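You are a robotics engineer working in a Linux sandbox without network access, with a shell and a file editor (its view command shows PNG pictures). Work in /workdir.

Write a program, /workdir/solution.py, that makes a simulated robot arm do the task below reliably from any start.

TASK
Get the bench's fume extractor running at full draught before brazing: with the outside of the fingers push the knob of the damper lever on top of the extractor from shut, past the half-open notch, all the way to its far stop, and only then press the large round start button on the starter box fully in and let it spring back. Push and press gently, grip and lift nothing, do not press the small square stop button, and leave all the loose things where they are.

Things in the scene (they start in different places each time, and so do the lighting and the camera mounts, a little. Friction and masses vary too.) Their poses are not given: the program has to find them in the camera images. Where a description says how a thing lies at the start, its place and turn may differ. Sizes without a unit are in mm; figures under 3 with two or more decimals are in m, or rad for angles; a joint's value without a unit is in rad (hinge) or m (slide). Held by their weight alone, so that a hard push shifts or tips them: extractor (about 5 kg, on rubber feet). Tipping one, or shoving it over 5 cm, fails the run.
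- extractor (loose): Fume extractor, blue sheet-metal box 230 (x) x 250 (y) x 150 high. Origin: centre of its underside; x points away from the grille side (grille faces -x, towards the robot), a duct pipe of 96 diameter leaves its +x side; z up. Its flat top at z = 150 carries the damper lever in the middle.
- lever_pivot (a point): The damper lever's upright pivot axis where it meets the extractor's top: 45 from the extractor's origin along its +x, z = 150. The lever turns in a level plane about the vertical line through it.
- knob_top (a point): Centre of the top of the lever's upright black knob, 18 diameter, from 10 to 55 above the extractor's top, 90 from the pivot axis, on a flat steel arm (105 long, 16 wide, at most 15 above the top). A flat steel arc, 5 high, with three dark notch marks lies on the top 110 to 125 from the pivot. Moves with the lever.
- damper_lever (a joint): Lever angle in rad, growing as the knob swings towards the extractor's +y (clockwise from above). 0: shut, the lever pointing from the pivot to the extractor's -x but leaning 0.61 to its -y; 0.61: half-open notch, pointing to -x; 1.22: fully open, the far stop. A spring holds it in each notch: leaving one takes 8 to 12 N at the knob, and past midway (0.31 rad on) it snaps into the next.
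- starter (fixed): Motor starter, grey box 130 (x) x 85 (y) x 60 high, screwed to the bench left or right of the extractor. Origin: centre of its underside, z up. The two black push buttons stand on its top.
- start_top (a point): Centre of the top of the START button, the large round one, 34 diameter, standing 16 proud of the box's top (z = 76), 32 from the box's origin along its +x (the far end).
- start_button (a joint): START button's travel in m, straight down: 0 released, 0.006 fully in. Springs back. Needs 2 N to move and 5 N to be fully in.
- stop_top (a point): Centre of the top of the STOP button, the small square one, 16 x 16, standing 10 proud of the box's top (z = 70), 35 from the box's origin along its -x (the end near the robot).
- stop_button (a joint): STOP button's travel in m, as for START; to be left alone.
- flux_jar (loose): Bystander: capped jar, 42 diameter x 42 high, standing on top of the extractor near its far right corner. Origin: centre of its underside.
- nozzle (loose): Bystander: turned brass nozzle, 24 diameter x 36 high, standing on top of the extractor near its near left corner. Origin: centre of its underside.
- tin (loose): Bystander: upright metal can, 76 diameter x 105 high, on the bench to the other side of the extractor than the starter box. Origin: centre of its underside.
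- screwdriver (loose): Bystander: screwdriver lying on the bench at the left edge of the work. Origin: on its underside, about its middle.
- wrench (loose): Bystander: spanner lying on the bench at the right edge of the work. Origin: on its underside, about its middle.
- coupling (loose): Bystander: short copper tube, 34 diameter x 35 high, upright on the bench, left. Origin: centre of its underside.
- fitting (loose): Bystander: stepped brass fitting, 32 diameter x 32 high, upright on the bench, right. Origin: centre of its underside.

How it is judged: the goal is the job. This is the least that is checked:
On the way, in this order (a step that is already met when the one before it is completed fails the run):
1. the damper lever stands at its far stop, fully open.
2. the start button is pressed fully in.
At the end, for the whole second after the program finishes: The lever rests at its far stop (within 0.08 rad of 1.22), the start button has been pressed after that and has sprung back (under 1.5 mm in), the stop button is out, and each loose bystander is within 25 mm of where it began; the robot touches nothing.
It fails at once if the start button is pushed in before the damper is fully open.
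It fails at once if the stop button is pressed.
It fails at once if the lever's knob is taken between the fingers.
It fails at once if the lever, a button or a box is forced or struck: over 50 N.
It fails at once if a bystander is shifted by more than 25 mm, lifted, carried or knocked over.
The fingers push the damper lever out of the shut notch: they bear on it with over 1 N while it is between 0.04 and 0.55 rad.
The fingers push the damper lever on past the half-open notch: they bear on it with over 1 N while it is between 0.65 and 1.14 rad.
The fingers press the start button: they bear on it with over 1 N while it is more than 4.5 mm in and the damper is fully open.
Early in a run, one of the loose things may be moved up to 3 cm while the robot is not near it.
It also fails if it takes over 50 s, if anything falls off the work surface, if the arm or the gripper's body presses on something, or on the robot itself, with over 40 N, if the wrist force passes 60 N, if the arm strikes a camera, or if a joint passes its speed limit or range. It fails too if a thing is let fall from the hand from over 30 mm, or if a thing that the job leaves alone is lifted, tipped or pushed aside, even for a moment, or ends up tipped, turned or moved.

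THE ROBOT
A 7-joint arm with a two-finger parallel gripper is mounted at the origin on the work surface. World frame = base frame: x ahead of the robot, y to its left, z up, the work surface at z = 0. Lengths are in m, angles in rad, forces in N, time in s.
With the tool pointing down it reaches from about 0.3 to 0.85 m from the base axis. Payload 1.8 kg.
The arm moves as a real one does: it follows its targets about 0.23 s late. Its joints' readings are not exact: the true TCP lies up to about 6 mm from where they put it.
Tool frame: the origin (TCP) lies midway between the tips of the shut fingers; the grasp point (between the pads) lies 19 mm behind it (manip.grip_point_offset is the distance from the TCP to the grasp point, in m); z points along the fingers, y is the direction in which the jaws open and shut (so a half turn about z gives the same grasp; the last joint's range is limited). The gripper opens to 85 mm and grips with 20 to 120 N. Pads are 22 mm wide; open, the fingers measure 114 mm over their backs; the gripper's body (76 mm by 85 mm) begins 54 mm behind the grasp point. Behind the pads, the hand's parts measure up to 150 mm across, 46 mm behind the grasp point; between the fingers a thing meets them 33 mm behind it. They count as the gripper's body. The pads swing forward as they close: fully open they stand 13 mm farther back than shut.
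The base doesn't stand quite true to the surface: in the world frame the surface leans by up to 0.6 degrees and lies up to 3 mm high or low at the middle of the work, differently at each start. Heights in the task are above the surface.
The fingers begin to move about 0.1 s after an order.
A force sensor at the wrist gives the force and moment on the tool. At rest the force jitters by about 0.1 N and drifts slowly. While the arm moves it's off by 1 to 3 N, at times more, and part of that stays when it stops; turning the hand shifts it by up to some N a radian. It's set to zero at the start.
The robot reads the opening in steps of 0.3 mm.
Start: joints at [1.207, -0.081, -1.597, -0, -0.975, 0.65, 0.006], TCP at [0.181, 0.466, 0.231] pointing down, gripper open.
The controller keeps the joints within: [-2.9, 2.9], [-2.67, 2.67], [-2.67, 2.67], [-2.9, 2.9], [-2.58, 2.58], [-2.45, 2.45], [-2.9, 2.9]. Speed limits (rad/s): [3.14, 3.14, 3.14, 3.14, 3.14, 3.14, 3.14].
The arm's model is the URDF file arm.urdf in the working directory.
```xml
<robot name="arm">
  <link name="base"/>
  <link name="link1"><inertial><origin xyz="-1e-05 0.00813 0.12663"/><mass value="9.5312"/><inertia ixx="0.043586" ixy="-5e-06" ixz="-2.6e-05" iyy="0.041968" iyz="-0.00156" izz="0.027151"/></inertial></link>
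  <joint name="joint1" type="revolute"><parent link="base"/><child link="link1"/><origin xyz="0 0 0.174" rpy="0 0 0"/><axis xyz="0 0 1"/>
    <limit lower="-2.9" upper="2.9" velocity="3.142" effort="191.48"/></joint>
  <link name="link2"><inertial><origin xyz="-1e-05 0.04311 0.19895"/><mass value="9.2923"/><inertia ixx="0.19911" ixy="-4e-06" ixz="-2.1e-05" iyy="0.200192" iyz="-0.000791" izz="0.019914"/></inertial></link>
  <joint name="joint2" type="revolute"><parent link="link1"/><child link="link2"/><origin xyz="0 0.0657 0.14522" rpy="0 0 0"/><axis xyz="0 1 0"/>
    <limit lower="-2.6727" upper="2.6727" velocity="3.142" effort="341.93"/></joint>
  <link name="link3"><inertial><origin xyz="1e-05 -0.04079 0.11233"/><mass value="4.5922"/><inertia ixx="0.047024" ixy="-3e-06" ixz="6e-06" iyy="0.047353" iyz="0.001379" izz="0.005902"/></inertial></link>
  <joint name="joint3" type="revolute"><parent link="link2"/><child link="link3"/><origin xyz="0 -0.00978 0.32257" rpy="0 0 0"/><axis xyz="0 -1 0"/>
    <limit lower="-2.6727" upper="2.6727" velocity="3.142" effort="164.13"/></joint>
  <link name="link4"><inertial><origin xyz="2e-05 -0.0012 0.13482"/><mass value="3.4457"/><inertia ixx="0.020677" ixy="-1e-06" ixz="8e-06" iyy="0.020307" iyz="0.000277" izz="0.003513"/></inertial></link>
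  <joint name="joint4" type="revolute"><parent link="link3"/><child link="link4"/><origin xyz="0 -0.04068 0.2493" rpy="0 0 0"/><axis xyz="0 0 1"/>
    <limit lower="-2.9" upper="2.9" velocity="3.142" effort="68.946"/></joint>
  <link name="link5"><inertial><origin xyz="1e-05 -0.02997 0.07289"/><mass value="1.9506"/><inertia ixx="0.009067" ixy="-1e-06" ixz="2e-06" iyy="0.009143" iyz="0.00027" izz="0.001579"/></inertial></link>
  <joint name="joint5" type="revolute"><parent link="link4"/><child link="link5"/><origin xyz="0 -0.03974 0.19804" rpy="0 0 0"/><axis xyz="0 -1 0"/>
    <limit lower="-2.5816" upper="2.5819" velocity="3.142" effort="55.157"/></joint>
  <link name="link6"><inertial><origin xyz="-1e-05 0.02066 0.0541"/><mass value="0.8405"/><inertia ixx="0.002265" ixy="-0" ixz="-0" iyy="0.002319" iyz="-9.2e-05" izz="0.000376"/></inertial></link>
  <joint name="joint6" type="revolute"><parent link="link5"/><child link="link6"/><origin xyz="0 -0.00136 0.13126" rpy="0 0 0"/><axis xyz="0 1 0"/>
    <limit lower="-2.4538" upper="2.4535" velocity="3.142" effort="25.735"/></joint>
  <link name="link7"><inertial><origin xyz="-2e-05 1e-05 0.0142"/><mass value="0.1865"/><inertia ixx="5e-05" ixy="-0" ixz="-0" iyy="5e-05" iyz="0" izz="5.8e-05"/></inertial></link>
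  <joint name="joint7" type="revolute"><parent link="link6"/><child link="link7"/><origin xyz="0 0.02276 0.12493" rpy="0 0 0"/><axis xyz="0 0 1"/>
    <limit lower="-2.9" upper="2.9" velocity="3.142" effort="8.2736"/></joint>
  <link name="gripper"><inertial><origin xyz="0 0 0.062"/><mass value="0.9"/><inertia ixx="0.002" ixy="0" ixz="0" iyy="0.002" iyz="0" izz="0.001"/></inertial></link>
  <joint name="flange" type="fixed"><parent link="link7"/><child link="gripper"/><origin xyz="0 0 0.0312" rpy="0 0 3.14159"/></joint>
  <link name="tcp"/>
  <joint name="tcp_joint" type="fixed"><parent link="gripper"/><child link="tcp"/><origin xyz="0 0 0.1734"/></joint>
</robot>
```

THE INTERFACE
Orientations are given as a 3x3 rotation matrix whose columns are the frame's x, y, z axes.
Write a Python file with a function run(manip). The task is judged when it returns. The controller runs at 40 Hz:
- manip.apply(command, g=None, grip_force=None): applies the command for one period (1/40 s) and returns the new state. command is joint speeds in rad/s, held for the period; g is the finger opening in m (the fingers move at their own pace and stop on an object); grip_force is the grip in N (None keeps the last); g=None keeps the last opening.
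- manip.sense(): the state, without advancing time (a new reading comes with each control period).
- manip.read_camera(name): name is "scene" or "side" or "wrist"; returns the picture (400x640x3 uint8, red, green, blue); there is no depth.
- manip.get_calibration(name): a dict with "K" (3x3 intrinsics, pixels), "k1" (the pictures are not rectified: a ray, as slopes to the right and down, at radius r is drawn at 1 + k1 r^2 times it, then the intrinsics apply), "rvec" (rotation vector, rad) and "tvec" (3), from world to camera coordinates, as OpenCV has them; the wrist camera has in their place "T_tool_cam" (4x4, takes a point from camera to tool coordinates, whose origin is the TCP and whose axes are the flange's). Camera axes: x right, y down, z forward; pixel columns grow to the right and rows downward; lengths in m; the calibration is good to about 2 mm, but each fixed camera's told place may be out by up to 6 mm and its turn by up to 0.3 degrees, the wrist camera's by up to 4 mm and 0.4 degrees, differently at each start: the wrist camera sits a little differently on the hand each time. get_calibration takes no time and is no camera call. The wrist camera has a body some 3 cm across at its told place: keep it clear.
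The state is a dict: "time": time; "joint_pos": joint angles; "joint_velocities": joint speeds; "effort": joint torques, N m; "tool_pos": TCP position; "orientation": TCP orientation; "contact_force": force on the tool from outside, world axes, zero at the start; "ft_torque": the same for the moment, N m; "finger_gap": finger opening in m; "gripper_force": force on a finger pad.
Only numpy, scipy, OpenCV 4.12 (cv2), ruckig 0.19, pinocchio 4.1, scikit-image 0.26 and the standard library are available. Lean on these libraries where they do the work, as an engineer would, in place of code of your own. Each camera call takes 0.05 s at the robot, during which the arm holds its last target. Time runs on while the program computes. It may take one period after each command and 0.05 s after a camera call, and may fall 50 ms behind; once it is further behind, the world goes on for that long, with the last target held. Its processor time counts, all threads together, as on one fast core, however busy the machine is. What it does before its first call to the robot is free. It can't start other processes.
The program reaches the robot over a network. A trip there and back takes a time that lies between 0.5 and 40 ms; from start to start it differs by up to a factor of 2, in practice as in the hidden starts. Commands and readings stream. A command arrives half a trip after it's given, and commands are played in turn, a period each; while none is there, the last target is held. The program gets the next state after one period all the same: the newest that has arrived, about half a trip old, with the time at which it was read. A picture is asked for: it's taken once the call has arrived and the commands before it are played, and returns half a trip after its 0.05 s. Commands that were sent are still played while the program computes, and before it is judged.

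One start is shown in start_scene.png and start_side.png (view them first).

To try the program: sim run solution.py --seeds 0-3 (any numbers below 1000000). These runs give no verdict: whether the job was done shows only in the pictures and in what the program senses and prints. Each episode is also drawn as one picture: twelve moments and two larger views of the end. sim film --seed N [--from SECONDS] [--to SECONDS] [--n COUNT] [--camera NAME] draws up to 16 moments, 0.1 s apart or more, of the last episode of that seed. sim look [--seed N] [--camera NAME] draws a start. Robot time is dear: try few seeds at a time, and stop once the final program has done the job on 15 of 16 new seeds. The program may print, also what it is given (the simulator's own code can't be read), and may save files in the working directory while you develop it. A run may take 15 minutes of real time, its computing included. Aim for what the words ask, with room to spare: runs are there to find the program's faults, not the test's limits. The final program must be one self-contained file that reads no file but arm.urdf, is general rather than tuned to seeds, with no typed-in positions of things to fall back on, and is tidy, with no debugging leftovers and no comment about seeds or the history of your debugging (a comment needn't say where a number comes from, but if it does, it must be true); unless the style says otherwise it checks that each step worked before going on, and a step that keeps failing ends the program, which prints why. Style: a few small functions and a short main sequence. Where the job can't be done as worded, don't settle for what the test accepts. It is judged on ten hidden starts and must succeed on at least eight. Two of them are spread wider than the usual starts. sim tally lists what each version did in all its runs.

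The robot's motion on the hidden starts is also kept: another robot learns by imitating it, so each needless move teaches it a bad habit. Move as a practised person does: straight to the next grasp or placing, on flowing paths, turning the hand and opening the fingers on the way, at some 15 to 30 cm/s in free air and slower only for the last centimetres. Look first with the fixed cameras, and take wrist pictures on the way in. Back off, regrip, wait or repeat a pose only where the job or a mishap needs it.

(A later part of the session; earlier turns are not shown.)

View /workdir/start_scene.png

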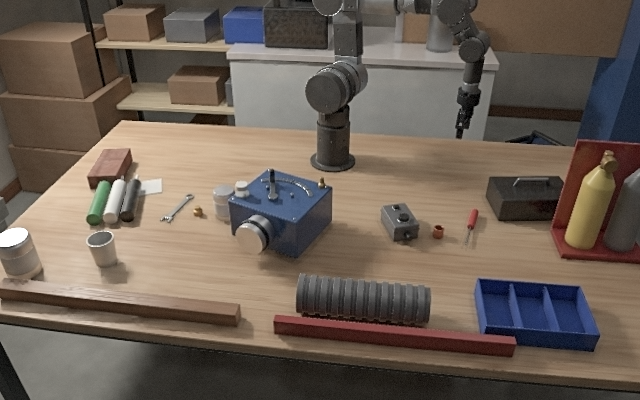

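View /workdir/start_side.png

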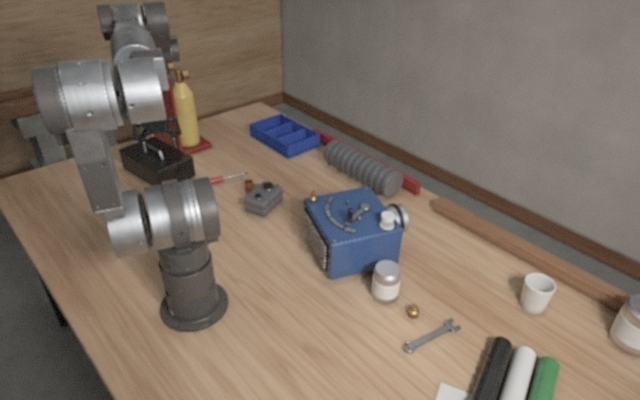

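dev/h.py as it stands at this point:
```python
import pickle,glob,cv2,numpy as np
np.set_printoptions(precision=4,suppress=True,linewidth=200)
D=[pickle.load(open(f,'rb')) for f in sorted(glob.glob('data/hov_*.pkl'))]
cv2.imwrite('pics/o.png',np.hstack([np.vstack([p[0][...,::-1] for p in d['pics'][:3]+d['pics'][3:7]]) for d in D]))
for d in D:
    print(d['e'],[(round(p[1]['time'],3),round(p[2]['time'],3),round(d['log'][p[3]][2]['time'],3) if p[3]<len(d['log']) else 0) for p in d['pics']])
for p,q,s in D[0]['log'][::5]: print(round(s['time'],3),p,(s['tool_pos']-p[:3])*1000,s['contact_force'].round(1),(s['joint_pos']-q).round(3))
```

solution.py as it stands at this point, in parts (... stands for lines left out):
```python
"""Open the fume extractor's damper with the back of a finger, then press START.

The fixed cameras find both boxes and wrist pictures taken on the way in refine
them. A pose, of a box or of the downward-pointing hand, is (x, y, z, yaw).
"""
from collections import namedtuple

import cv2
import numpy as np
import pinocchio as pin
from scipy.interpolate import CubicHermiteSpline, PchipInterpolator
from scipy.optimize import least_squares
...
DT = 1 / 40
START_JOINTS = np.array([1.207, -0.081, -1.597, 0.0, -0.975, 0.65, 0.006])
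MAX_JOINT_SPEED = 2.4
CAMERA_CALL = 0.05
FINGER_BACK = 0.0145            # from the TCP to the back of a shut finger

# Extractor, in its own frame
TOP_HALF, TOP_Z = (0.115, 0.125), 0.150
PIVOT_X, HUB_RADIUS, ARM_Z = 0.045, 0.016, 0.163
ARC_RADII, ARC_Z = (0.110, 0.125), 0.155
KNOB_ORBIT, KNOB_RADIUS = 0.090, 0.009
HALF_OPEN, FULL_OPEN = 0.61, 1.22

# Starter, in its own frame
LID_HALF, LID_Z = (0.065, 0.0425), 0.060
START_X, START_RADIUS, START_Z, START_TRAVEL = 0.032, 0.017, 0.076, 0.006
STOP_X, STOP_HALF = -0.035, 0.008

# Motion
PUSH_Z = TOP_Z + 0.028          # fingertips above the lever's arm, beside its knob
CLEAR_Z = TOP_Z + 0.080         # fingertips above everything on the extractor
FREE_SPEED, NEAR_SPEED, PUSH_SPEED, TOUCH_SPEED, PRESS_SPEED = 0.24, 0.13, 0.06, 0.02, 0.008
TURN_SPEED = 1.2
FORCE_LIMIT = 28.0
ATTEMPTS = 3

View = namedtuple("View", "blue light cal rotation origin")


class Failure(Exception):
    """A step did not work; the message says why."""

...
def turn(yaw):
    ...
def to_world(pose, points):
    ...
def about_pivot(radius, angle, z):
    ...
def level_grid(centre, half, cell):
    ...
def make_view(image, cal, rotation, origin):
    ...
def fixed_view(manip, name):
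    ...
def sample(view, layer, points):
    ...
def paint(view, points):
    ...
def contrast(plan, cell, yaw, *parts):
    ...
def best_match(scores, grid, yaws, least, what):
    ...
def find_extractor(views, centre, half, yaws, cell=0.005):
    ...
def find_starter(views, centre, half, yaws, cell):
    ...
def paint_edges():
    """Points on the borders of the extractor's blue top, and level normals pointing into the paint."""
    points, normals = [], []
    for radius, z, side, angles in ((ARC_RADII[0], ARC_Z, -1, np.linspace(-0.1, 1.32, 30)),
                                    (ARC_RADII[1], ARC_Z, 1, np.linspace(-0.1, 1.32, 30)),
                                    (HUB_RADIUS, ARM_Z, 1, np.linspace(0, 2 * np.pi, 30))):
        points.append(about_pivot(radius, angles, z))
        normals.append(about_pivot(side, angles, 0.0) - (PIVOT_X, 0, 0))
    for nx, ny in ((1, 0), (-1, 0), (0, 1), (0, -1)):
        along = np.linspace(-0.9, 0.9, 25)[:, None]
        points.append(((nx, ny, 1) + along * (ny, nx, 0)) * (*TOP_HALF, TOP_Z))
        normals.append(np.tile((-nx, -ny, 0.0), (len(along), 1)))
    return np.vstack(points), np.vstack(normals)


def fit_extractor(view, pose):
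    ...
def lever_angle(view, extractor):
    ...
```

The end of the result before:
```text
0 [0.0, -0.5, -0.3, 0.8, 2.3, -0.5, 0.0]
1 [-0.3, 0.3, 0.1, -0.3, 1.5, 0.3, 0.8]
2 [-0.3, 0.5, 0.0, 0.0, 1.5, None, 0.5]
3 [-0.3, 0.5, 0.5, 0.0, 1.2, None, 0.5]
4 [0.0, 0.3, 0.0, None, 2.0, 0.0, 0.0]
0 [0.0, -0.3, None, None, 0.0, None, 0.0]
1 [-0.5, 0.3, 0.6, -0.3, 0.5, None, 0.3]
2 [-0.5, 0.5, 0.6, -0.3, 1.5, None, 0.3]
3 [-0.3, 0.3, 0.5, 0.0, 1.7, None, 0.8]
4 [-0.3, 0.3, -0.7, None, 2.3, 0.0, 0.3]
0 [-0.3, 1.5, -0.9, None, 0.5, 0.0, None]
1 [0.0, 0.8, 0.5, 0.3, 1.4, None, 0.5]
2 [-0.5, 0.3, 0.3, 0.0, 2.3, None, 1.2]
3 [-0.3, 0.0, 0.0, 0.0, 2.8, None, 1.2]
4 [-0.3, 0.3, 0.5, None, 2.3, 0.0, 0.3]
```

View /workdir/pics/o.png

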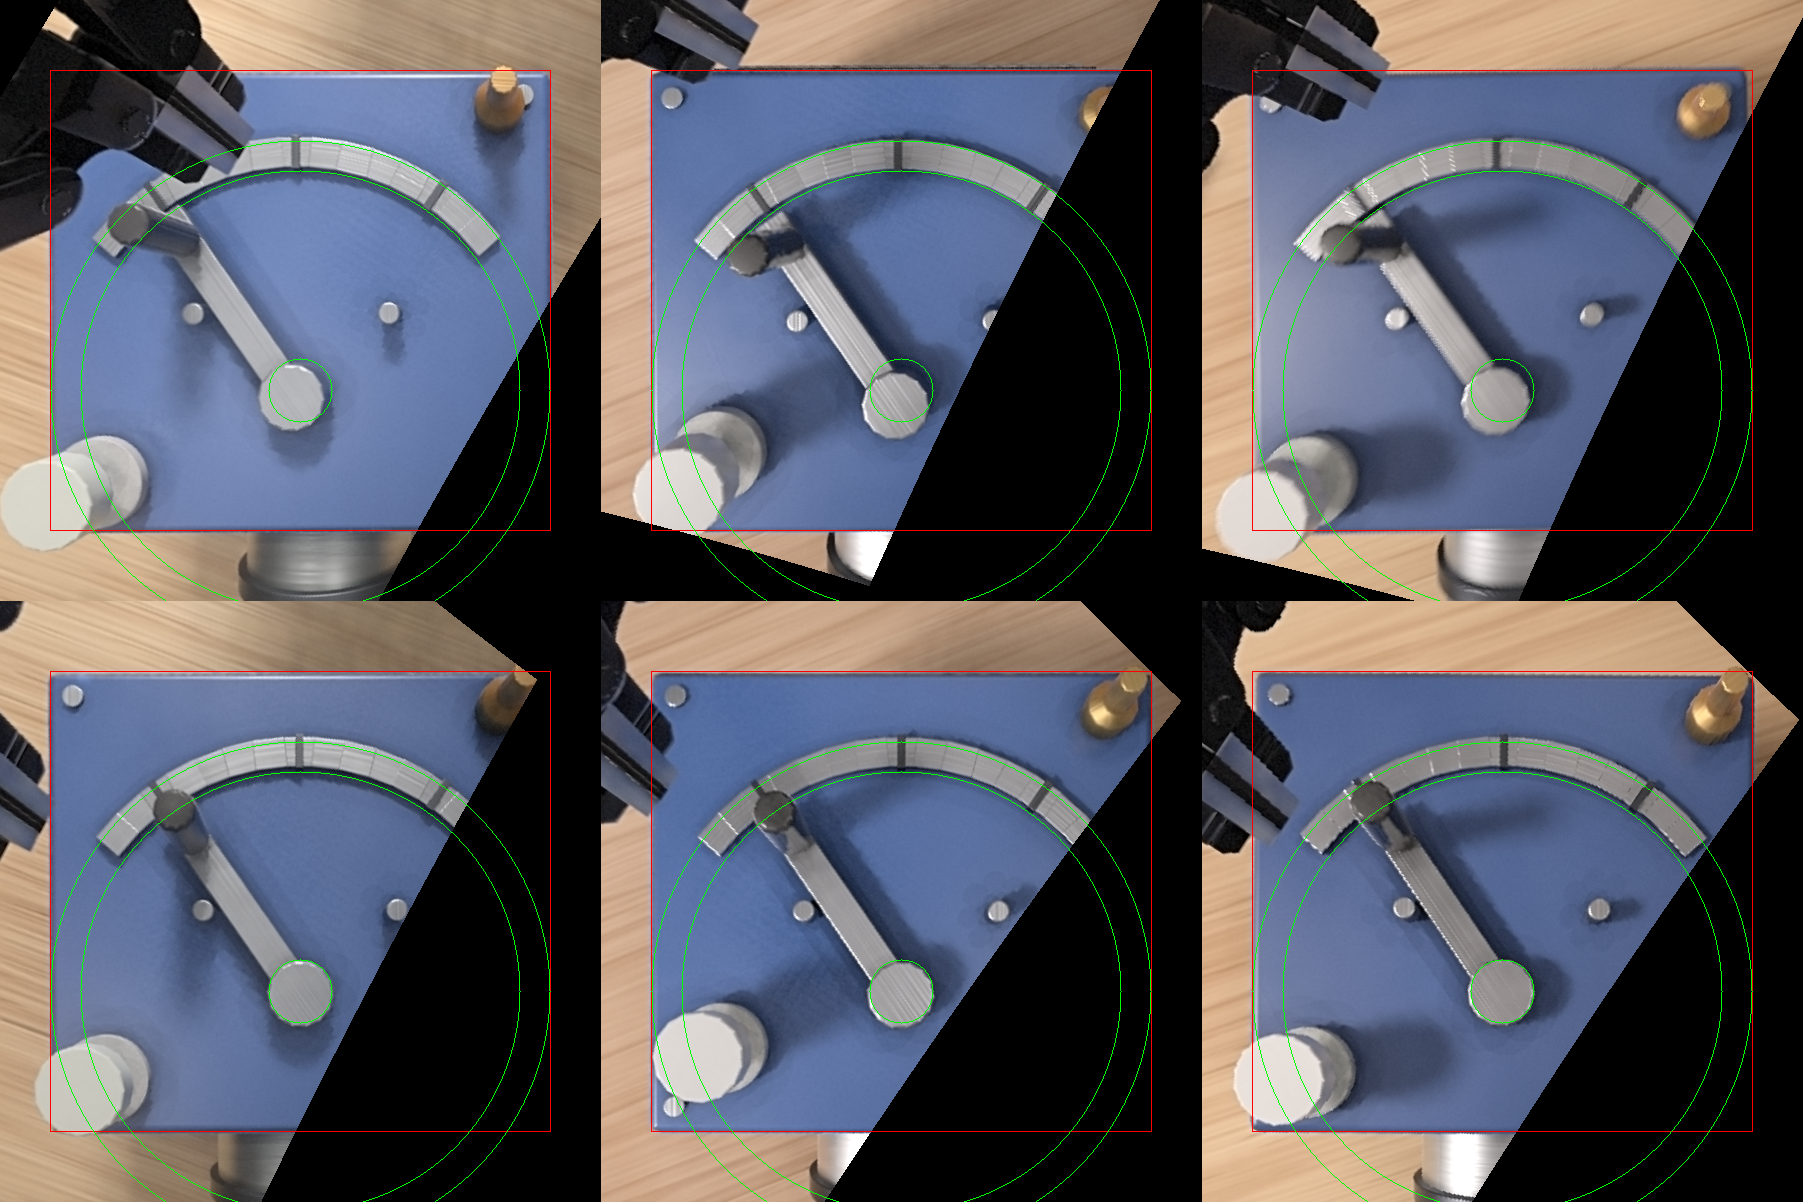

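```bash
cd /workdir; python3 - <<'E'
s=open('solution.py').read()
s=s.replace("(*TOP_HALF, TOP_Z))","(*TOP_HALF, EDGE_Z))").replace("TOP_HALF, TOP_Z = (0.115, 0.125), 0.150","TOP_HALF, TOP_Z, EDGE_Z = (0.115, 0.125), 0.150, 0.147").replace("0.016, 0.163","0.016, 0.165")
s=s.replace("from collections import namedtuple","from collections import deque, namedtuple")
s+='''

# ---------------------------------------------------------------- arm

class Arm:
    """Streams a smooth path of hand poses to the joints, with the fingers shut."""

    def __init__(self, manip):
        self.manip = manip
        self.model = pin.buildModelFromUrdf("arm.urdf")
        self.data, self.tcp = self.model.createData(), self.model.getFrameId("tcp")
        self.camera = manip.get_calibration("wrist")
        self.joints = START_JOINTS.copy()
        hand = self.kinematics()[0]
        self.pose = np.r_[hand.translation, pin.rpy.matrixToRpy(hand.rotation)[2]]
        self.velocity = np.zeros(4)
        self.state = manip.sense()
        self.forces = deque([np.zeros(3)], maxlen=12)

    def kinematics(self):
        jacobian = pin.computeFrameJacobian(self.model, self.data, self.joints, self.tcp, pin.LOCAL_WORLD_ALIGNED)
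        return pin.updateFramePlacement(self.model, self.data, self.tcp), jacobian

    def force(self, periods=3):
        return np.mean(list(self.forces)[-periods:], 0)

    def step(self, pose):
        hand, jacobian = self.kinematics()
        down = pin.rpy.rpyToMatrix(np.pi, 0.0, pose[3])
        error = np.r_[pose[:3] - hand.translation, pin.log3(down @ hand.rotation.T)]
        posture = (START_JOINTS - self.joints) * (0, 0, 0, 1, 0, 1, 0)
        speeds = posture + np.linalg.pinv(jacobian) @ (error / DT - jacobian @ posture)
        speeds /= max(1.0, abs(speeds).max() / MAX_JOINT_SPEED)
        self.joints += speeds * DT
        self.pose = pose
        self.state = self.manip.apply(speeds, g=0.0)
        self.forces.append(self.state["contact_force"])

    def move(self, legs, upto=None, until=None):
        """Flow through (pose, speed) legs, or only the first `upto`; True if `until` stopped the move."""
        poses = np.array([self.pose] + [pose for pose, _ in legs])
        change = np.diff(poses, axis=0)
        spans = np.maximum(np.linalg.norm(change[:, :3], axis=1) / [speed for _, speed in legs],
                           abs(change[:, 3]) / TURN_SPEED)
        ticks = np.r_[0, np.cumsum(np.rint(spans / DT).clip(2))]
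        slopes = PchipInterpolator(ticks * DT, poses)(ticks * DT, 1)
        slopes[0], slopes[-1] = self.velocity, 0.0
        path = CubicHermiteSpline(ticks * DT, poses, slopes)
        for time in np.arange(1, ticks[upto or -1] + 1) * DT:
            self.velocity = path(time, 1)
            self.step(path(time))
            if until and until():
                self.velocity = np.zeros(4)
                return True
        return False

    def wrist_view(self):
        """A wrist picture, placed where the moving hand was when it was taken."""
        before = self.state
        image = self.manip.read_camera("wrist")
        after = self.state = self.manip.sense()
        share = max(0.0, 1 - CAMERA_CALL / max(after["time"] - before["time"], DT))
        hand = pin.SE3.Interpolate(*(pin.SE3(s["orientation"], s["tool_pos"]) for s in (before, after)), share)
        camera = hand.homogeneous @ self.camera["T_tool_cam"]
        return make_view(image, self.camera, camera[:3, :3], camera[:3, 3])


# ---------------------------------------------------------------- job

def behind_knob(extractor, angle, z):
    """The hand pose that lays the back of a finger flat against the knob at this lever angle."""
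    gap = KNOB_RADIUS + FINGER_BACK
    point = about_pivot(np.hypot(KNOB_ORBIT, gap), angle - np.arctan2(gap, KNOB_ORBIT), z)
    return np.r_[to_world(extractor, point), extractor[3] + HALF_OPEN - angle]


def short_of(goal, start, distance):
    """The pose over the line from start to goal that lies `distance` before the goal."""
    share = min(distance / max(np.linalg.norm((goal - start)[:2]), 1e-6), 0.5)
    return goal + share * (start - goal) * (1, 1, 0, 1)


def look_at_lever(arm, extractor):
    view = arm.wrist_view()
    rough = find_extractor([view], extractor[:2], (0.19, 0.19), extractor[3] + NEAR_YAWS)
    extractor = fit_extractor(view, rough)
    return extractor, lever_angle(view, extractor)


def push_lever(arm, extractor, angle):
    """Come down behind the knob, looking twice on the way, and sweep it round to its stop."""
    def descent():
        return [(behind_knob(extractor, angle - RUN_UP, z), NEAR_SPEED) for z in (CLEAR_Z, PUSH_Z)]

    lookout = short_of(behind_knob(extractor, angle - RUN_UP, CLEAR_Z + 0.06), arm.pose, 0.04)
    arm.move([(lookout, FREE_SPEED)] + descent(), upto=1)
    extractor, angle = look_at_lever(arm, extractor)
    print(extractor, angle)
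    arm.move(descent(), upto=1)
    extractor, angle = look_at_lever(arm, extractor)
    print(extractor, angle)
    entry = behind_knob(extractor, angle - RUN_UP, PUSH_Z + 0.008)
    sweep = [(behind_knob(extractor, a, PUSH_Z), PUSH_SPEED) for a in np.linspace(angle - 0.05, 1.10, 12)]
    arm.move([(entry, 0.1)] + sweep + [(behind_knob(extractor, 1.24, PUSH_Z), TOUCH_SPEED)],
             until=lambda: np.linalg.norm(arm.force()) > 20)
    arm.move([(arm.pose, 1)] * 6)
    arm.move([(behind_knob(extractor, 1.12, PUSH_Z + 0.015), 0.08), (behind_knob(extractor, 1.1, CLEAR_Z), NEAR_SPEED),
              (behind_knob(extractor, 1.1, CLEAR_Z + 0.02), NEAR_SPEED)], upto=2)
    return look_at_lever(arm, extractor)


def press_start(arm, starter):
    def over(z):
        return np.r_[to_world(starter, (START_X, 0.0, z)), arm.pose[3]]

    arm.move([(short_of(over(CLEAR_Z + 0.01), arm.pose, 0.06), FREE_SPEED), (over(START_Z + 0.08), FREE_SPEED * 0.8),
              (over(START_Z + 0.012), NEAR_SPEED)], upto=2)
    starter = find_starter([arm.wrist_view()], starter[:2], (0.11, 0.11), starter[3] + NEAR_YAWS, 0.002)
    print(starter)
    arm.move([(over(START_Z + 0.012), 0.1), (over(START_Z - 0.03), 0.012)], until=lambda: arm.force()[2] > 9)
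    arm.move([(arm.pose + (0, 0, 0.015, 0), 0.03), (over(START_Z + 0.06), NEAR_SPEED)])


def run(manip):
    arm = Arm(manip)
    views = [fixed_view(manip, name) for name in ("scene", "side")]
    extractor = find_extractor(views, *BENCH, ALL_YAWS)
    starter = find_starter(views, *BENCH, ALL_YAWS, 0.004)
    print(extractor, starter)
    extractor, angle = push_lever(arm, extractor, 0.0)
    print(extractor, angle)
    if angle > 1.15:
        press_start(arm, starter)
'''
s=s.replace("ATTEMPTS = 3\n","""RUN_UP = 0.15
ATTEMPTS = 3

# Search
BENCH = (0.53, 0.0), (0.34, 0.60)       # centre and half size of the bench area in front of the robot
ALL_YAWS, NEAR_YAWS = np.radians(np.arange(-75, 76, 5)), np.radians(np.arange(-12, 13, 4))
""")
open('solution.py','w').write(s)
E
cat > dev/rec_tail.py <<'E'

import pickle, time as _t
_run = run
class Rec:
    def __init__(s,m): s.m=m; s.log=[]; s.pics=[]; s.arm=None
    def __getattr__(s,n): return getattr(s.m,n)
    def apply(s,c,**k):
        st=s.m.apply(c,**k); s.log.append((s.arm.pose.copy(),np.array(c),st)); return st
    def read_camera(s,n):
        a=s.m.sense(); im=s.m.read_camera(n); s.pics.append((n,im,a,s.m.get_calibration(n))); return im
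_init=Arm.__init__
def _i(s,m): _init(s,m); m.arm=s
Arm.__init__=_i
_fit=fit_extractor; FITS=[]
def fit_extractor(v,p):
    r=_fit(v,p); FITS.append(r); return r
def run(manip):
    np.set_printoptions(precision=4,suppress=True)
    r=Rec(manip)
    try: _run(r)
    finally:
        n='data/rec_%d.pkl'%(_t.time()*1000); print(n); pickle.dump(dict(log=r.log,pics=r.pics,fits=FITS),open(n,'wb'))
E
cat > dev/rec.sh <<'E'
cat solution.py dev/rec_tail.py > dev/rec.py; sim run dev/rec.py --seeds $1
E
cat > dev/plot.py <<'E'
import sys,glob,pickle,numpy as np,cv2
fs=sorted(glob.glob('data/rec_*.pkl'))[-int(sys.argv[1]):];rows=[]
def panel(t,ys,lo,hi,title,step):
    W,H=900,270;im=np.full((H,W,3),255,'u1');X=lambda t:(t/14*W).astype(int);Y=lambda y:np.clip(H-(np.asarray(y)-lo)/(hi-lo)*H,-5,H+5).astype(int)
    for g in np.arange(np.ceil(lo/step)*step,hi,step): cv2.line(im,(0,int(Y(g))),(W,int(Y(g))),(220,)*3);cv2.putText(im,'%g'%round(g,3),(0,int(Y(g))),0,.4,(0,0,0))
    for g in range(15): cv2.line(im,(g*W//14,0),(g*W//14,H),(220,)*3)
    for y,c in zip(ys,[(0,0,255),(0,160,0),(255,0,0),(0,0,0),(200,0,200)]): cv2.polylines(im,[np.c_[X(t),Y(y)].astype('i4')],False,c)
    cv2.putText(im,title,(40,15),0,.5,(0,0,0));return im
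for f in fs:
    d=pickle.load(open(f,'rb'));L=d['log'];t=np.array([l[2]['time'] for l in L]);p=np.array([l[2]['tool_pos'] for l in L]);F=np.array([l[2]['orientation'].T@l[2]['contact_force'] for l in L])
    e=d['fits'][1];pv=e[:2]+.045*np.array([np.cos(e[3]),np.sin(e[3])]);q=(p[:,:2]-pv)@np.array([[np.cos(e[3]),-np.sin(e[3])],[np.sin(e[3]),np.cos(e[3])]])
    r=np.hypot(*q.T);a=np.arctan2(q[:,1],-q[:,0])+.61+np.arctan2(.0235,.09)
    v=np.linalg.norm(np.gradient(p,t,axis=0),axis=1)
    rows.append(np.hstack([panel(t,[F[:,0],F[:,1],-F[:,2],a*10],-18,20,f[-17:]+' Fx r, Fy g, Fup b, angle*10 k',5),panel(t,[v*100,(p[:,2])*100,(r-.093)*1000],-8,35,'speed cm/s r, z cm g, radial err mm b',5)]))
cv2.imwrite('pics/o.png',np.vstack(rows))
E
sh dev/rec.sh 0-1; python3 dev/plot.py 2
```

View /workdir/pics/o.png

```text
seed 0: ran (13.66 s, 0.3 s of it while the program computed)
  peaks (forces smoothed over 0.04 s; joint_speed as a share of its limit): {'wrist_N': 21.74, 'joint_speed': 0.25}
  printed:
    [ 0.54    0.075   0.     -0.3491] [ 0.53   -0.384   0.      0.3491]
    [ 0.5464  0.0636  0.0011 -0.3917] 0.0025000000000002798
    [ 0.5451  0.0642  0.0015 -0.3875] -0.017499999999999738
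    [ 0.5459  0.0675  0.003  -0.3916] 1.1980769230769241
    [ 0.538  -0.386   0.      0.3491]
    data/rec_1799213827122.pkl
seed 1: ran (13.32 s, 0.31 s of it while the program computed)
  peaks (forces smoothed over 0.04 s; joint_speed as a share of its limit): {'wrist_N': 24.04, 'joint_speed': 0.24}
  printed:
    [0.495  0.12   0.     0.4363] [ 0.506  -0.268   0.     -0.1745]
    [ 0.5005  0.1216 -0.0025  0.3554] -0.0024999999999997247
    [ 0.4996  0.1223 -0.0025  0.3538] -0.022499999999999742
    [ 0.5023  0.1261 -0.001   0.3566] 1.2246875000000013
    [ 0.516  -0.262   0.     -0.2443]
    data/rec_1799213827196.pkl
seed 0 drawn, picture: /workdir/pics/film_13_0.png
seed 1 drawn, picture: /workdir/pics/film_13_1.png
2 run
```

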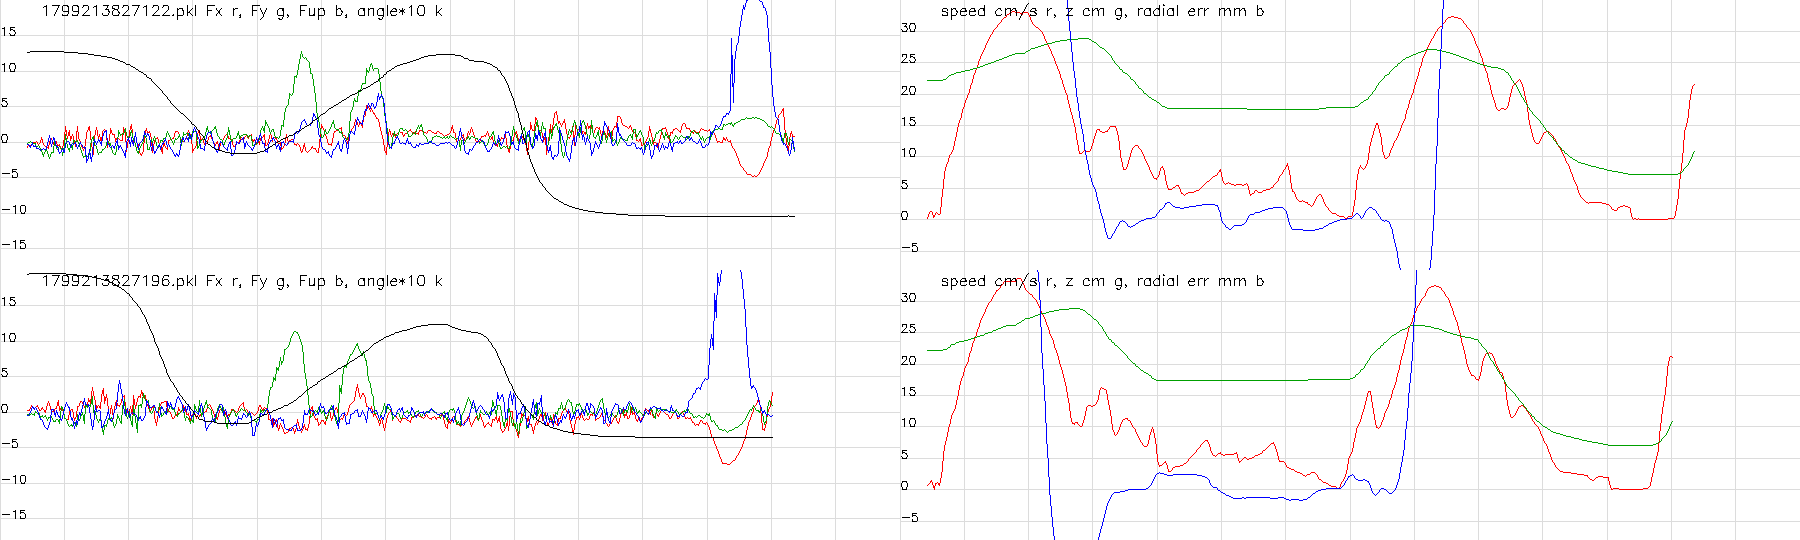

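```bash
cd /workdir; cat > dev/dump.py <<'E'
import sys,glob,pickle,numpy as np
np.set_printoptions(precision=1,suppress=True,linewidth=200)
d=pickle.load(open(sorted(glob.glob('data/rec_*.pkl'))[-int(sys.argv[1])],'rb'))
e=d['fits'][1];pv=e[:2]+.045*np.array([np.cos(e[3]),np.sin(e[3])])
def ang(p):
    q=(p[:2]-pv)@np.array([[np.cos(e[3]),-np.sin(e[3])],[np.sin(e[3]),np.cos(e[3])]]);return np.arctan2(q[1],-q[0])+.61+np.arctan2(.0235,.09)
for p,c,s in d['log'][::int(sys.argv[4])]:
    if float(sys.argv[2])<s['time']<float(sys.argv[3]): print('%.2f'%s['time'],'zref %.1f z %.1f aref %.3f a %.3f'%(p[2]*1e3,s['tool_pos'][2]*1e3,ang(p),ang(s['tool_pos'])),s['contact_force']@s['orientation'],s['finger_gap'])
E
python3 dev/dump.py 1 3.9 7.3 3; python3 dev/dump.py 1 10.2 12.2 1; sim film --seed 1 --from 3.5 --to 7.5 --n 8 --camera wrist
```

View /workdir/pics/film_13_1.png

```text
3.91 zref 175.5 z 179.7 aref -0.028 a -0.138 [-0.1 -1.   0.7] 0.0
3.98 zref 175.5 z 174.7 aref 0.019 a -0.091 [-0.2 -1.4  1.6] 0.0
4.06 zref 175.5 z 173.5 aref 0.064 a -0.060 [0.9 0.3 0.2] 0.0
4.13 zref 175.5 z 173.4 aref 0.110 a -0.027 [ 0.5  0.1 -0.2] 0.0
4.21 zref 175.5 z 173.4 aref 0.156 a -0.000 [-1.2  3.4  0.7] -0.0
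4.28 zref 175.5 z 173.5 aref 0.202 a 0.026 [-1.1  4.5  1.3] -0.0
4.36 zref 175.5 z 173.6 aref 0.247 a 0.056 [-1.6  7.6  0.7] -0.0
4.43 zref 175.5 z 173.7 aref 0.293 a 0.087 [-3.1  8.8  2.2] -0.0
4.51 zref 175.5 z 173.8 aref 0.339 a 0.123 [-2.4  9.5  2.5] -0.0
4.58 zref 175.5 z 173.8 aref 0.384 a 0.165 [-3.  11.3  1.9] -0.0
4.66 zref 175.5 z 173.8 aref 0.430 a 0.215 [-2.1 10.5  2.5] -0.0
4.73 zref 175.5 z 173.7 aref 0.476 a 0.272 [-1.7  6.  -0.2] -0.0
4.81 zref 175.5 z 173.6 aref 0.521 a 0.334 [-1.4  0.2 -0.5] -0.0
4.88 zref 175.5 z 173.8 aref 0.567 a 0.381 [-0.3  0.1 -0.2] 0.0
4.96 zref 175.5 z 173.9 aref 0.613 a 0.424 [-1.9  0.7  0.3] 0.0
5.03 zref 175.5 z 173.9 aref 0.658 a 0.470 [-1.1  0.2 -0.7] 0.0
5.11 zref 175.5 z 174.0 aref 0.704 a 0.515 [-0.2 -0.4 -0. ] 0.0
5.18 zref 175.5 z 174.0 aref 0.750 a 0.561 [-0.3  0.  -0.9] 0.0
5.26 zref 175.5 z 174.0 aref 0.795 a 0.609 [-0.3 -1.3  2.3] -0.0
5.33 zref 175.5 z 174.0 aref 0.841 a 0.644 [-1.   4.9  0.3] -0.0
5.41 zref 175.5 z 174.0 aref 0.887 a 0.685 [-0.4  7.   1.6] -0.0
5.48 zref 175.5 z 174.1 aref 0.932 a 0.726 [1.3 8.2 0.2] -0.0
5.56 zref 175.5 z 174.0 aref 0.978 a 0.770 [ 3.8  9.6 -0.4] -0.0
5.63 zref 175.5 z 174.0 aref 1.026 a 0.816 [ 2.6  7.9 -0.3] -0.0
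5.71 zref 175.5 z 174.0 aref 1.076 a 0.867 [0.7 7.3 1.4] -0.0
5.78 zref 175.5 z 174.0 aref 1.109 a 0.925 [0.8 2.7 0.1] -0.0
5.86 zref 175.5 z 173.9 aref 1.134 a 0.985 [-0.7 -0.2 -0.3] -0.0
5.93 zref 175.5 z 173.7 aref 1.158 a 1.025 [-0.9 -0.1  0.5] 0.0
6.01 zref 175.5 z 174.1 aref 1.179 a 1.060 [-1.2 -0.1 -0.5] 0.0
6.08 zref 175.5 z 174.2 aref 1.198 a 1.088 [ 0.4  0.3 -0.4] 0.0
6.16 zref 175.5 z 174.4 aref 1.214 a 1.113 [-0.5 -0.5  0.7] 0.0
6.23 zref 175.5 z 174.6 aref 1.227 a 1.136 [-1.5 -0.9 -0.1] 0.0
6.31 zref 175.5 z 174.7 aref 1.236 a 1.154 [-0.8  0.   0.7] 0.0
6.38 zref 175.5 z 174.9 aref 1.240 a 1.173 [-1.4  0.1  0.3] 0.0
6.46 zref 175.5 z 175.0 aref 1.240 a 1.195 [-0.6 -0.1  0.6] 0.0
6.53 zref 175.5 z 175.1 aref 1.240 a 1.212 [-0.6 -0.2  0.1] 0.0
6.61 zref 175.5 z 175.2 aref 1.240 a 1.222 [-0.7 -0.2  0.5] 0.0
6.68 zref 175.5 z 175.3 aref 1.240 a 1.229 [-1.   0.2 -0. ] 0.0
6.76 zref 176.7 z 175.4 aref 1.226 a 1.234 [-0.7 -0.  -0.1] 0.0
6.83 zref 181.6 z 175.5 aref 1.174 a 1.236 [-0.7 -0.3  0.3] 0.0
6.91 zref 188.3 z 175.6 aref 1.127 a 1.234 [-1.3  0.1  0.7] 0.0
6.98 zref 195.7 z 175.9 aref 1.114 a 1.216 [-1.1 -0.2  0.6] 0.0
7.06 zref 205.7 z 179.0 aref 1.106 a 1.185 [-0.6  0.5  1.5] 0.0
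7.13 zref 216.8 z 185.4 aref 1.102 a 1.164 [-1.8 -1.4 -0.6] 0.0
7.21 zref 227.5 z 193.8 aref 1.100 a 1.148 [-1.6 -0.1  1.9] 0.0
10.22 zref 83.0 z 89.8 aref -0.364 a -0.362 [-0.1  0.6 -0.5] 0.0
10.24 zref 82.4 z 89.0 aref -0.364 a -0.363 [-0.5  0.1 -0.5] 0.0
10.27 zref 81.8 z 88.2 aref -0.364 a -0.363 [-0.   0.4 -0.6] 0.0
10.29 zref 81.2 z 87.5 aref -0.364 a -0.364 [ 0.4  0.4 -0.3] 0.0
10.32 zref 80.6 z 86.8 aref -0.364 a -0.364 [ 0.1  0.4 -0. ] 0.0
10.34 zref 80.1 z 86.1 aref -0.364 a -0.364 [-0.   0.4 -0.2] 0.0
10.37 zref 79.5 z 85.5 aref -0.364 a -0.364 [-0.4  0.2 -0.4] 0.0
10.39 zref 78.9 z 84.8 aref -0.364 a -0.364 [-0.5  0.  -0.1] 0.0
10.42 zref 78.4 z 84.1 aref -0.364 a -0.364 [-0.9  0.1  0.1] 0.0
10.44 zref 77.8 z 83.5 aref -0.364 a -0.364 [-0.8 -0.  -0.9] 0.0
10.47 zref 77.3 z 82.8 aref -0.364 a -0.364 [-0.4 -0.1 -0.2] 0.0
10.49 zref 76.7 z 82.2 aref -0.364 a -0.364 [ 0.  -0.1 -0.1] 0.0
10.52 zref 76.2 z 81.5 aref -0.364 a -0.364 [-0.2  0.3  0.2] 0.0
10.54 zref 75.6 z 80.9 aref -0.364 a -0.364 [-0.9  0.   0.6] 0.0
10.57 zref 75.1 z 80.3 aref -0.364 a -0.364 [-0.8 -0.3  0.6] 0.0
10.59 zref 74.6 z 79.6 aref -0.364 a -0.364 [-0.1 -0.3  0.3] 0.0
10.62 zref 74.1 z 79.0 aref -0.364 a -0.364 [ 0.  -0.1  0.6] 0.0
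10.64 zref 73.6 z 78.5 aref -0.364 a -0.364 [-0.5  0.3  0.4] 0.0
10.67 zref 73.1 z 77.9 aref -0.364 a -0.364 [-1. -0.  0.] 0.0
10.69 zref 72.6 z 77.3 aref -0.364 a -0.364 [-0.8  0.5  0.1] 0.0
10.72 zref 72.1 z 76.7 aref -0.364 a -0.364 [-0.9  0.3 -1.6] 0.0
10.74 zref 71.6 z 76.3 aref -0.364 a -0.364 [-0.8 -0.2 -1.7] -0.0
10.77 zref 71.1 z 76.0 aref -0.364 a -0.364 [-1.4 -0.4 -2. ] -0.0
10.79 zref 70.6 z 75.6 aref -0.364 a -0.364 [-1.5 -0.7 -2.7] -0.0
10.82 zref 70.1 z 75.2 aref -0.364 a -0.364 [-1.9 -0.7 -2.8] -0.0
10.84 zref 69.6 z 74.7 aref -0.364 a -0.364 [-1.8 -0.7 -3.4] -0.0
10.87 zref 69.2 z 74.2 aref -0.364 a -0.364 [-1.9 -0.5 -3.4] -0.0
10.89 zref 68.7 z 73.7 aref -0.364 a -0.364 [-1.2 -0.7 -3.2] -0.0
10.92 zref 68.3 z 73.1 aref -0.364 a -0.364 [-1.2 -0.8 -3.9] -0.0
10.94 zref 67.8 z 72.6 aref -0.364 a -0.364 [-1.5 -0.9 -4.3] -0.0
10.97 zref 67.4 z 72.1 aref -0.364 a -0.364 [-1.7 -0.6 -4.7] -0.0
10.99 zref 66.9 z 71.6 aref -0.364 a -0.364 [-1.5 -0.3 -4.6] -0.0
11.02 zref 66.5 z 71.1 aref -0.364 a -0.364 [-1.9 -0.5 -4.7] -0.0
11.04 zref 66.1 z 70.7 aref -0.364 a -0.364 [-2.2 -0.1 -8.4] -0.0
11.07 zref 65.6 z 70.7 aref -0.364 a -0.364 [ -3.5  -1.3 -10.9] -0.0
11.09 zref 65.2 z 70.7 aref -0.364 a -0.364 [-3.7 -1.2 -8.9] -0.0
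11.12 zref 65.3 z 70.6 aref -0.364 a -0.364 [ -4.2  -1.3 -16.6] -0.0
11.14 zref 65.4 z 70.6 aref -0.364 a -0.364 [ -4.9  -1.9 -13.3] -0.0
11.17 zref 65.6 z 70.5 aref -0.364 a -0.364 [ -5.3  -1.9 -19.6] -0.0
11.19 zref 66.0 z 70.6 aref -0.364 a -0.364 [ -6.2  -2.5 -17.8] -0.0
11.22 zref 66.4 z 70.5 aref -0.364 a -0.364 [ -6.7  -2.4 -22.3] -0.0
11.24 zref 66.9 z 70.5 aref -0.364 a -0.364 [ -7.2  -2.6 -20.9] -0.0
11.27 zref 67.5 z 70.5 aref -0.364 a -0.364 [ -7.2  -2.5 -22.6] -0.0
11.29 zref 68.1 z 70.5 aref -0.364 a -0.364 [ -7.3  -2.6 -22.6] -0.0
11.32 zref 68.8 z 70.5 aref -0.364 a -0.364 [ -7.4  -2.8 -23.1] -0.0
11.34 zref 69.6 z 70.5 aref -0.364 a -0.364 [ -7.4  -2.6 -23. ] -0.0
11.37 zref 70.5 z 70.5 aref -0.364 a -0.364 [ -7.2  -2.5 -22.8] -0.0
11.39 zref 71.4 z 70.5 aref -0.364 a -0.364 [ -7.   -2.5 -22.7] -0.0
11.42 zref 72.3 z 70.5 aref -0.364 a -0.364 [ -6.9  -2.5 -22.1] -0.0
11.44 zref 73.3 z 70.5 aref -0.364 a -0.364 [ -6.6  -2.1 -22.1] -0.0
11.47 zref 74.4 z 70.5 aref -0.364 a -0.364 [ -6.2  -2.1 -21.3] -0.0
11.49 zref 75.5 z 70.5 aref -0.364 a -0.364 [ -5.9  -2.  -21.1] -0.0
11.52 zref 76.6 z 70.5 aref -0.364 a -0.364 [ -5.4  -1.8 -20.5] -0.0
11.54 zref 77.8 z 70.5 aref -0.364 a -0.364 [ -5.1  -1.7 -19.6] -0.0
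11.57 zref 79.0 z 70.6 aref -0.364 a -0.364 [ -4.3  -1.4 -16.8] -0.0
11.59 zref 80.2 z 70.6 aref -0.364 a -0.364 [ -3.6  -1.1 -13.7] -0.0
11.62 zref 81.9 z 70.7 aref -0.364 a -0.364 [ -2.9  -0.6 -10.4] -0.0
11.64 zref 84.3 z 70.7 aref -0.364 a -0.364 [-1.6 -0.2 -6.8] -0.0
11.67 zref 87.3 z 70.8 aref -0.364 a -0.364 [-1.   0.3 -4.1] -0.0
11.69 zref 90.9 z 71.0 aref -0.364 a -0.364 [-0.5  0.3 -3.3] -0.0
11.72 zref 94.9 z 71.6 aref -0.364 a -0.364 [ 0.2  1.  -3.7] -0.0
11.74 zref 99.3 z 72.5 aref -0.364 a -0.364 [ 0.8  0.6 -3.5] -0.0
11.77 zref 103.8 z 73.6 aref -0.364 a -0.364 [ 1.1  0.2 -3. ] -0.0
11.79 zref 108.4 z 75.0 aref -0.364 a -0.364 [ 2.   0.3 -1.8] 0.0
11.82 zref 113.0 z 76.8 aref -0.364 a -0.363 [ 1.6  0.  -1. ] 0.0
11.84 zref 117.5 z 78.9 aref -0.364 a -0.360 [-0.7  0.5 -0.6] 0.0
11.87 zref 121.8 z 81.6 aref -0.364 a -0.357 [-2.5 -0.2  0.1] 0.0
11.89 zref 125.7 z 84.8 aref -0.364 a -0.354 [-2.6 -1.7 -0.2] 0.0
11.92 zref 129.1 z 88.7 aref -0.364 a -0.354 [-1.3 -1.   0.5] 0.0
11.94 zref 131.9 z 93.3 aref -0.364 a -0.356 [-0.1  0.5  0.3] 0.0
11.97 zref 134.1 z 98.2 aref -0.364 a -0.358 [0.7 1.7 0.4] 0.0
11.99 zref 135.5 z 103.4 aref -0.364 a -0.360 [0.8 1.5 0.7] 0.0
12.02 zref 136.0 z 108.6 aref -0.364 a -0.363 [2.8 1.  0.4] 0.0
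picture: /workdir/pics/part_0_1.png
```

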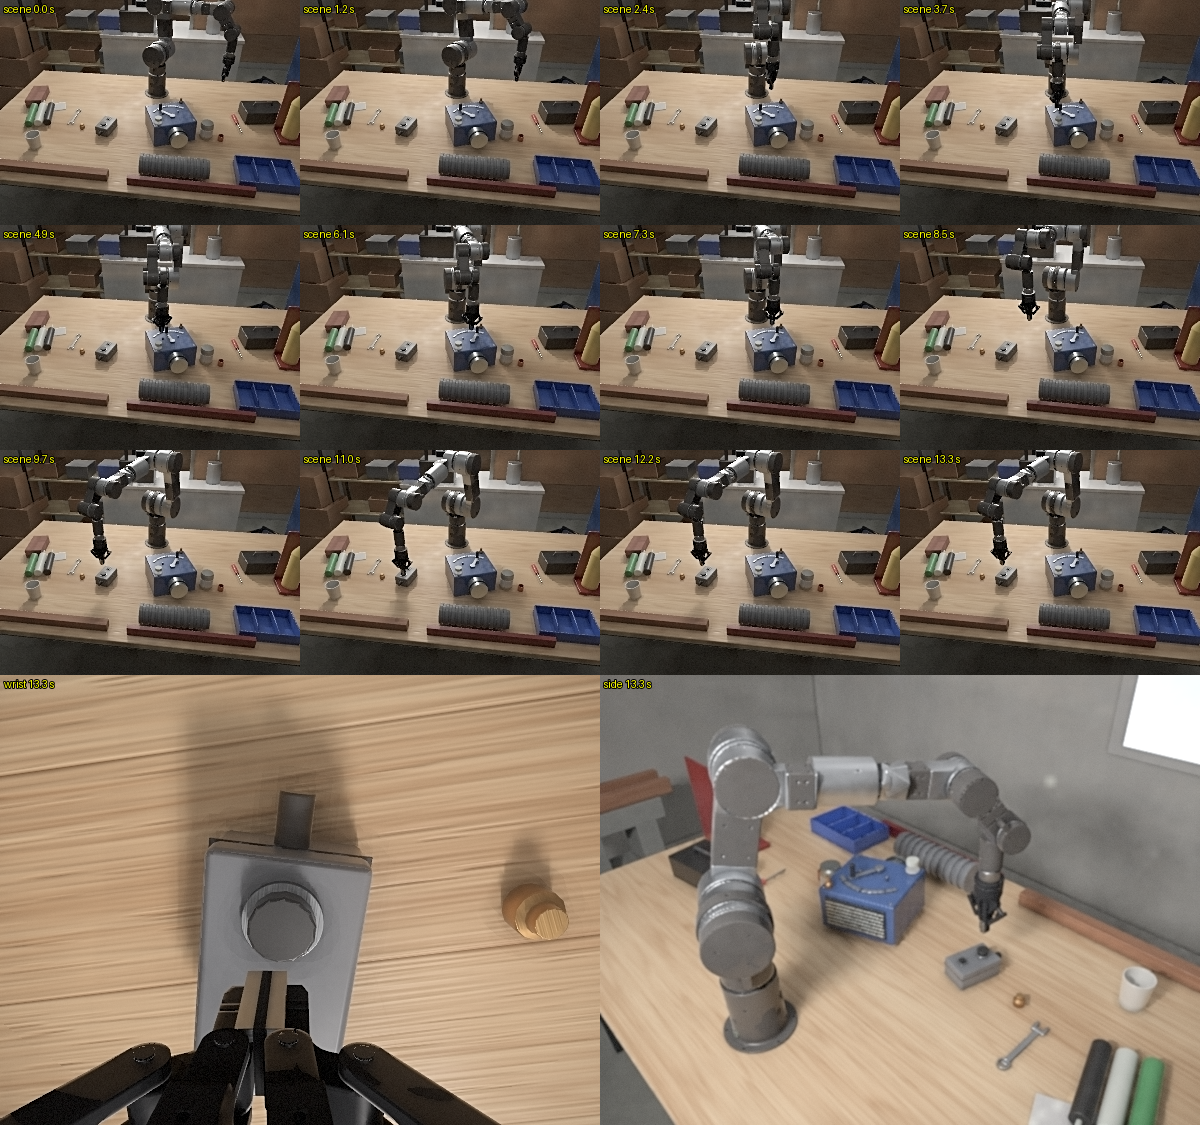

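View /workdir/pics/part_0_1.png

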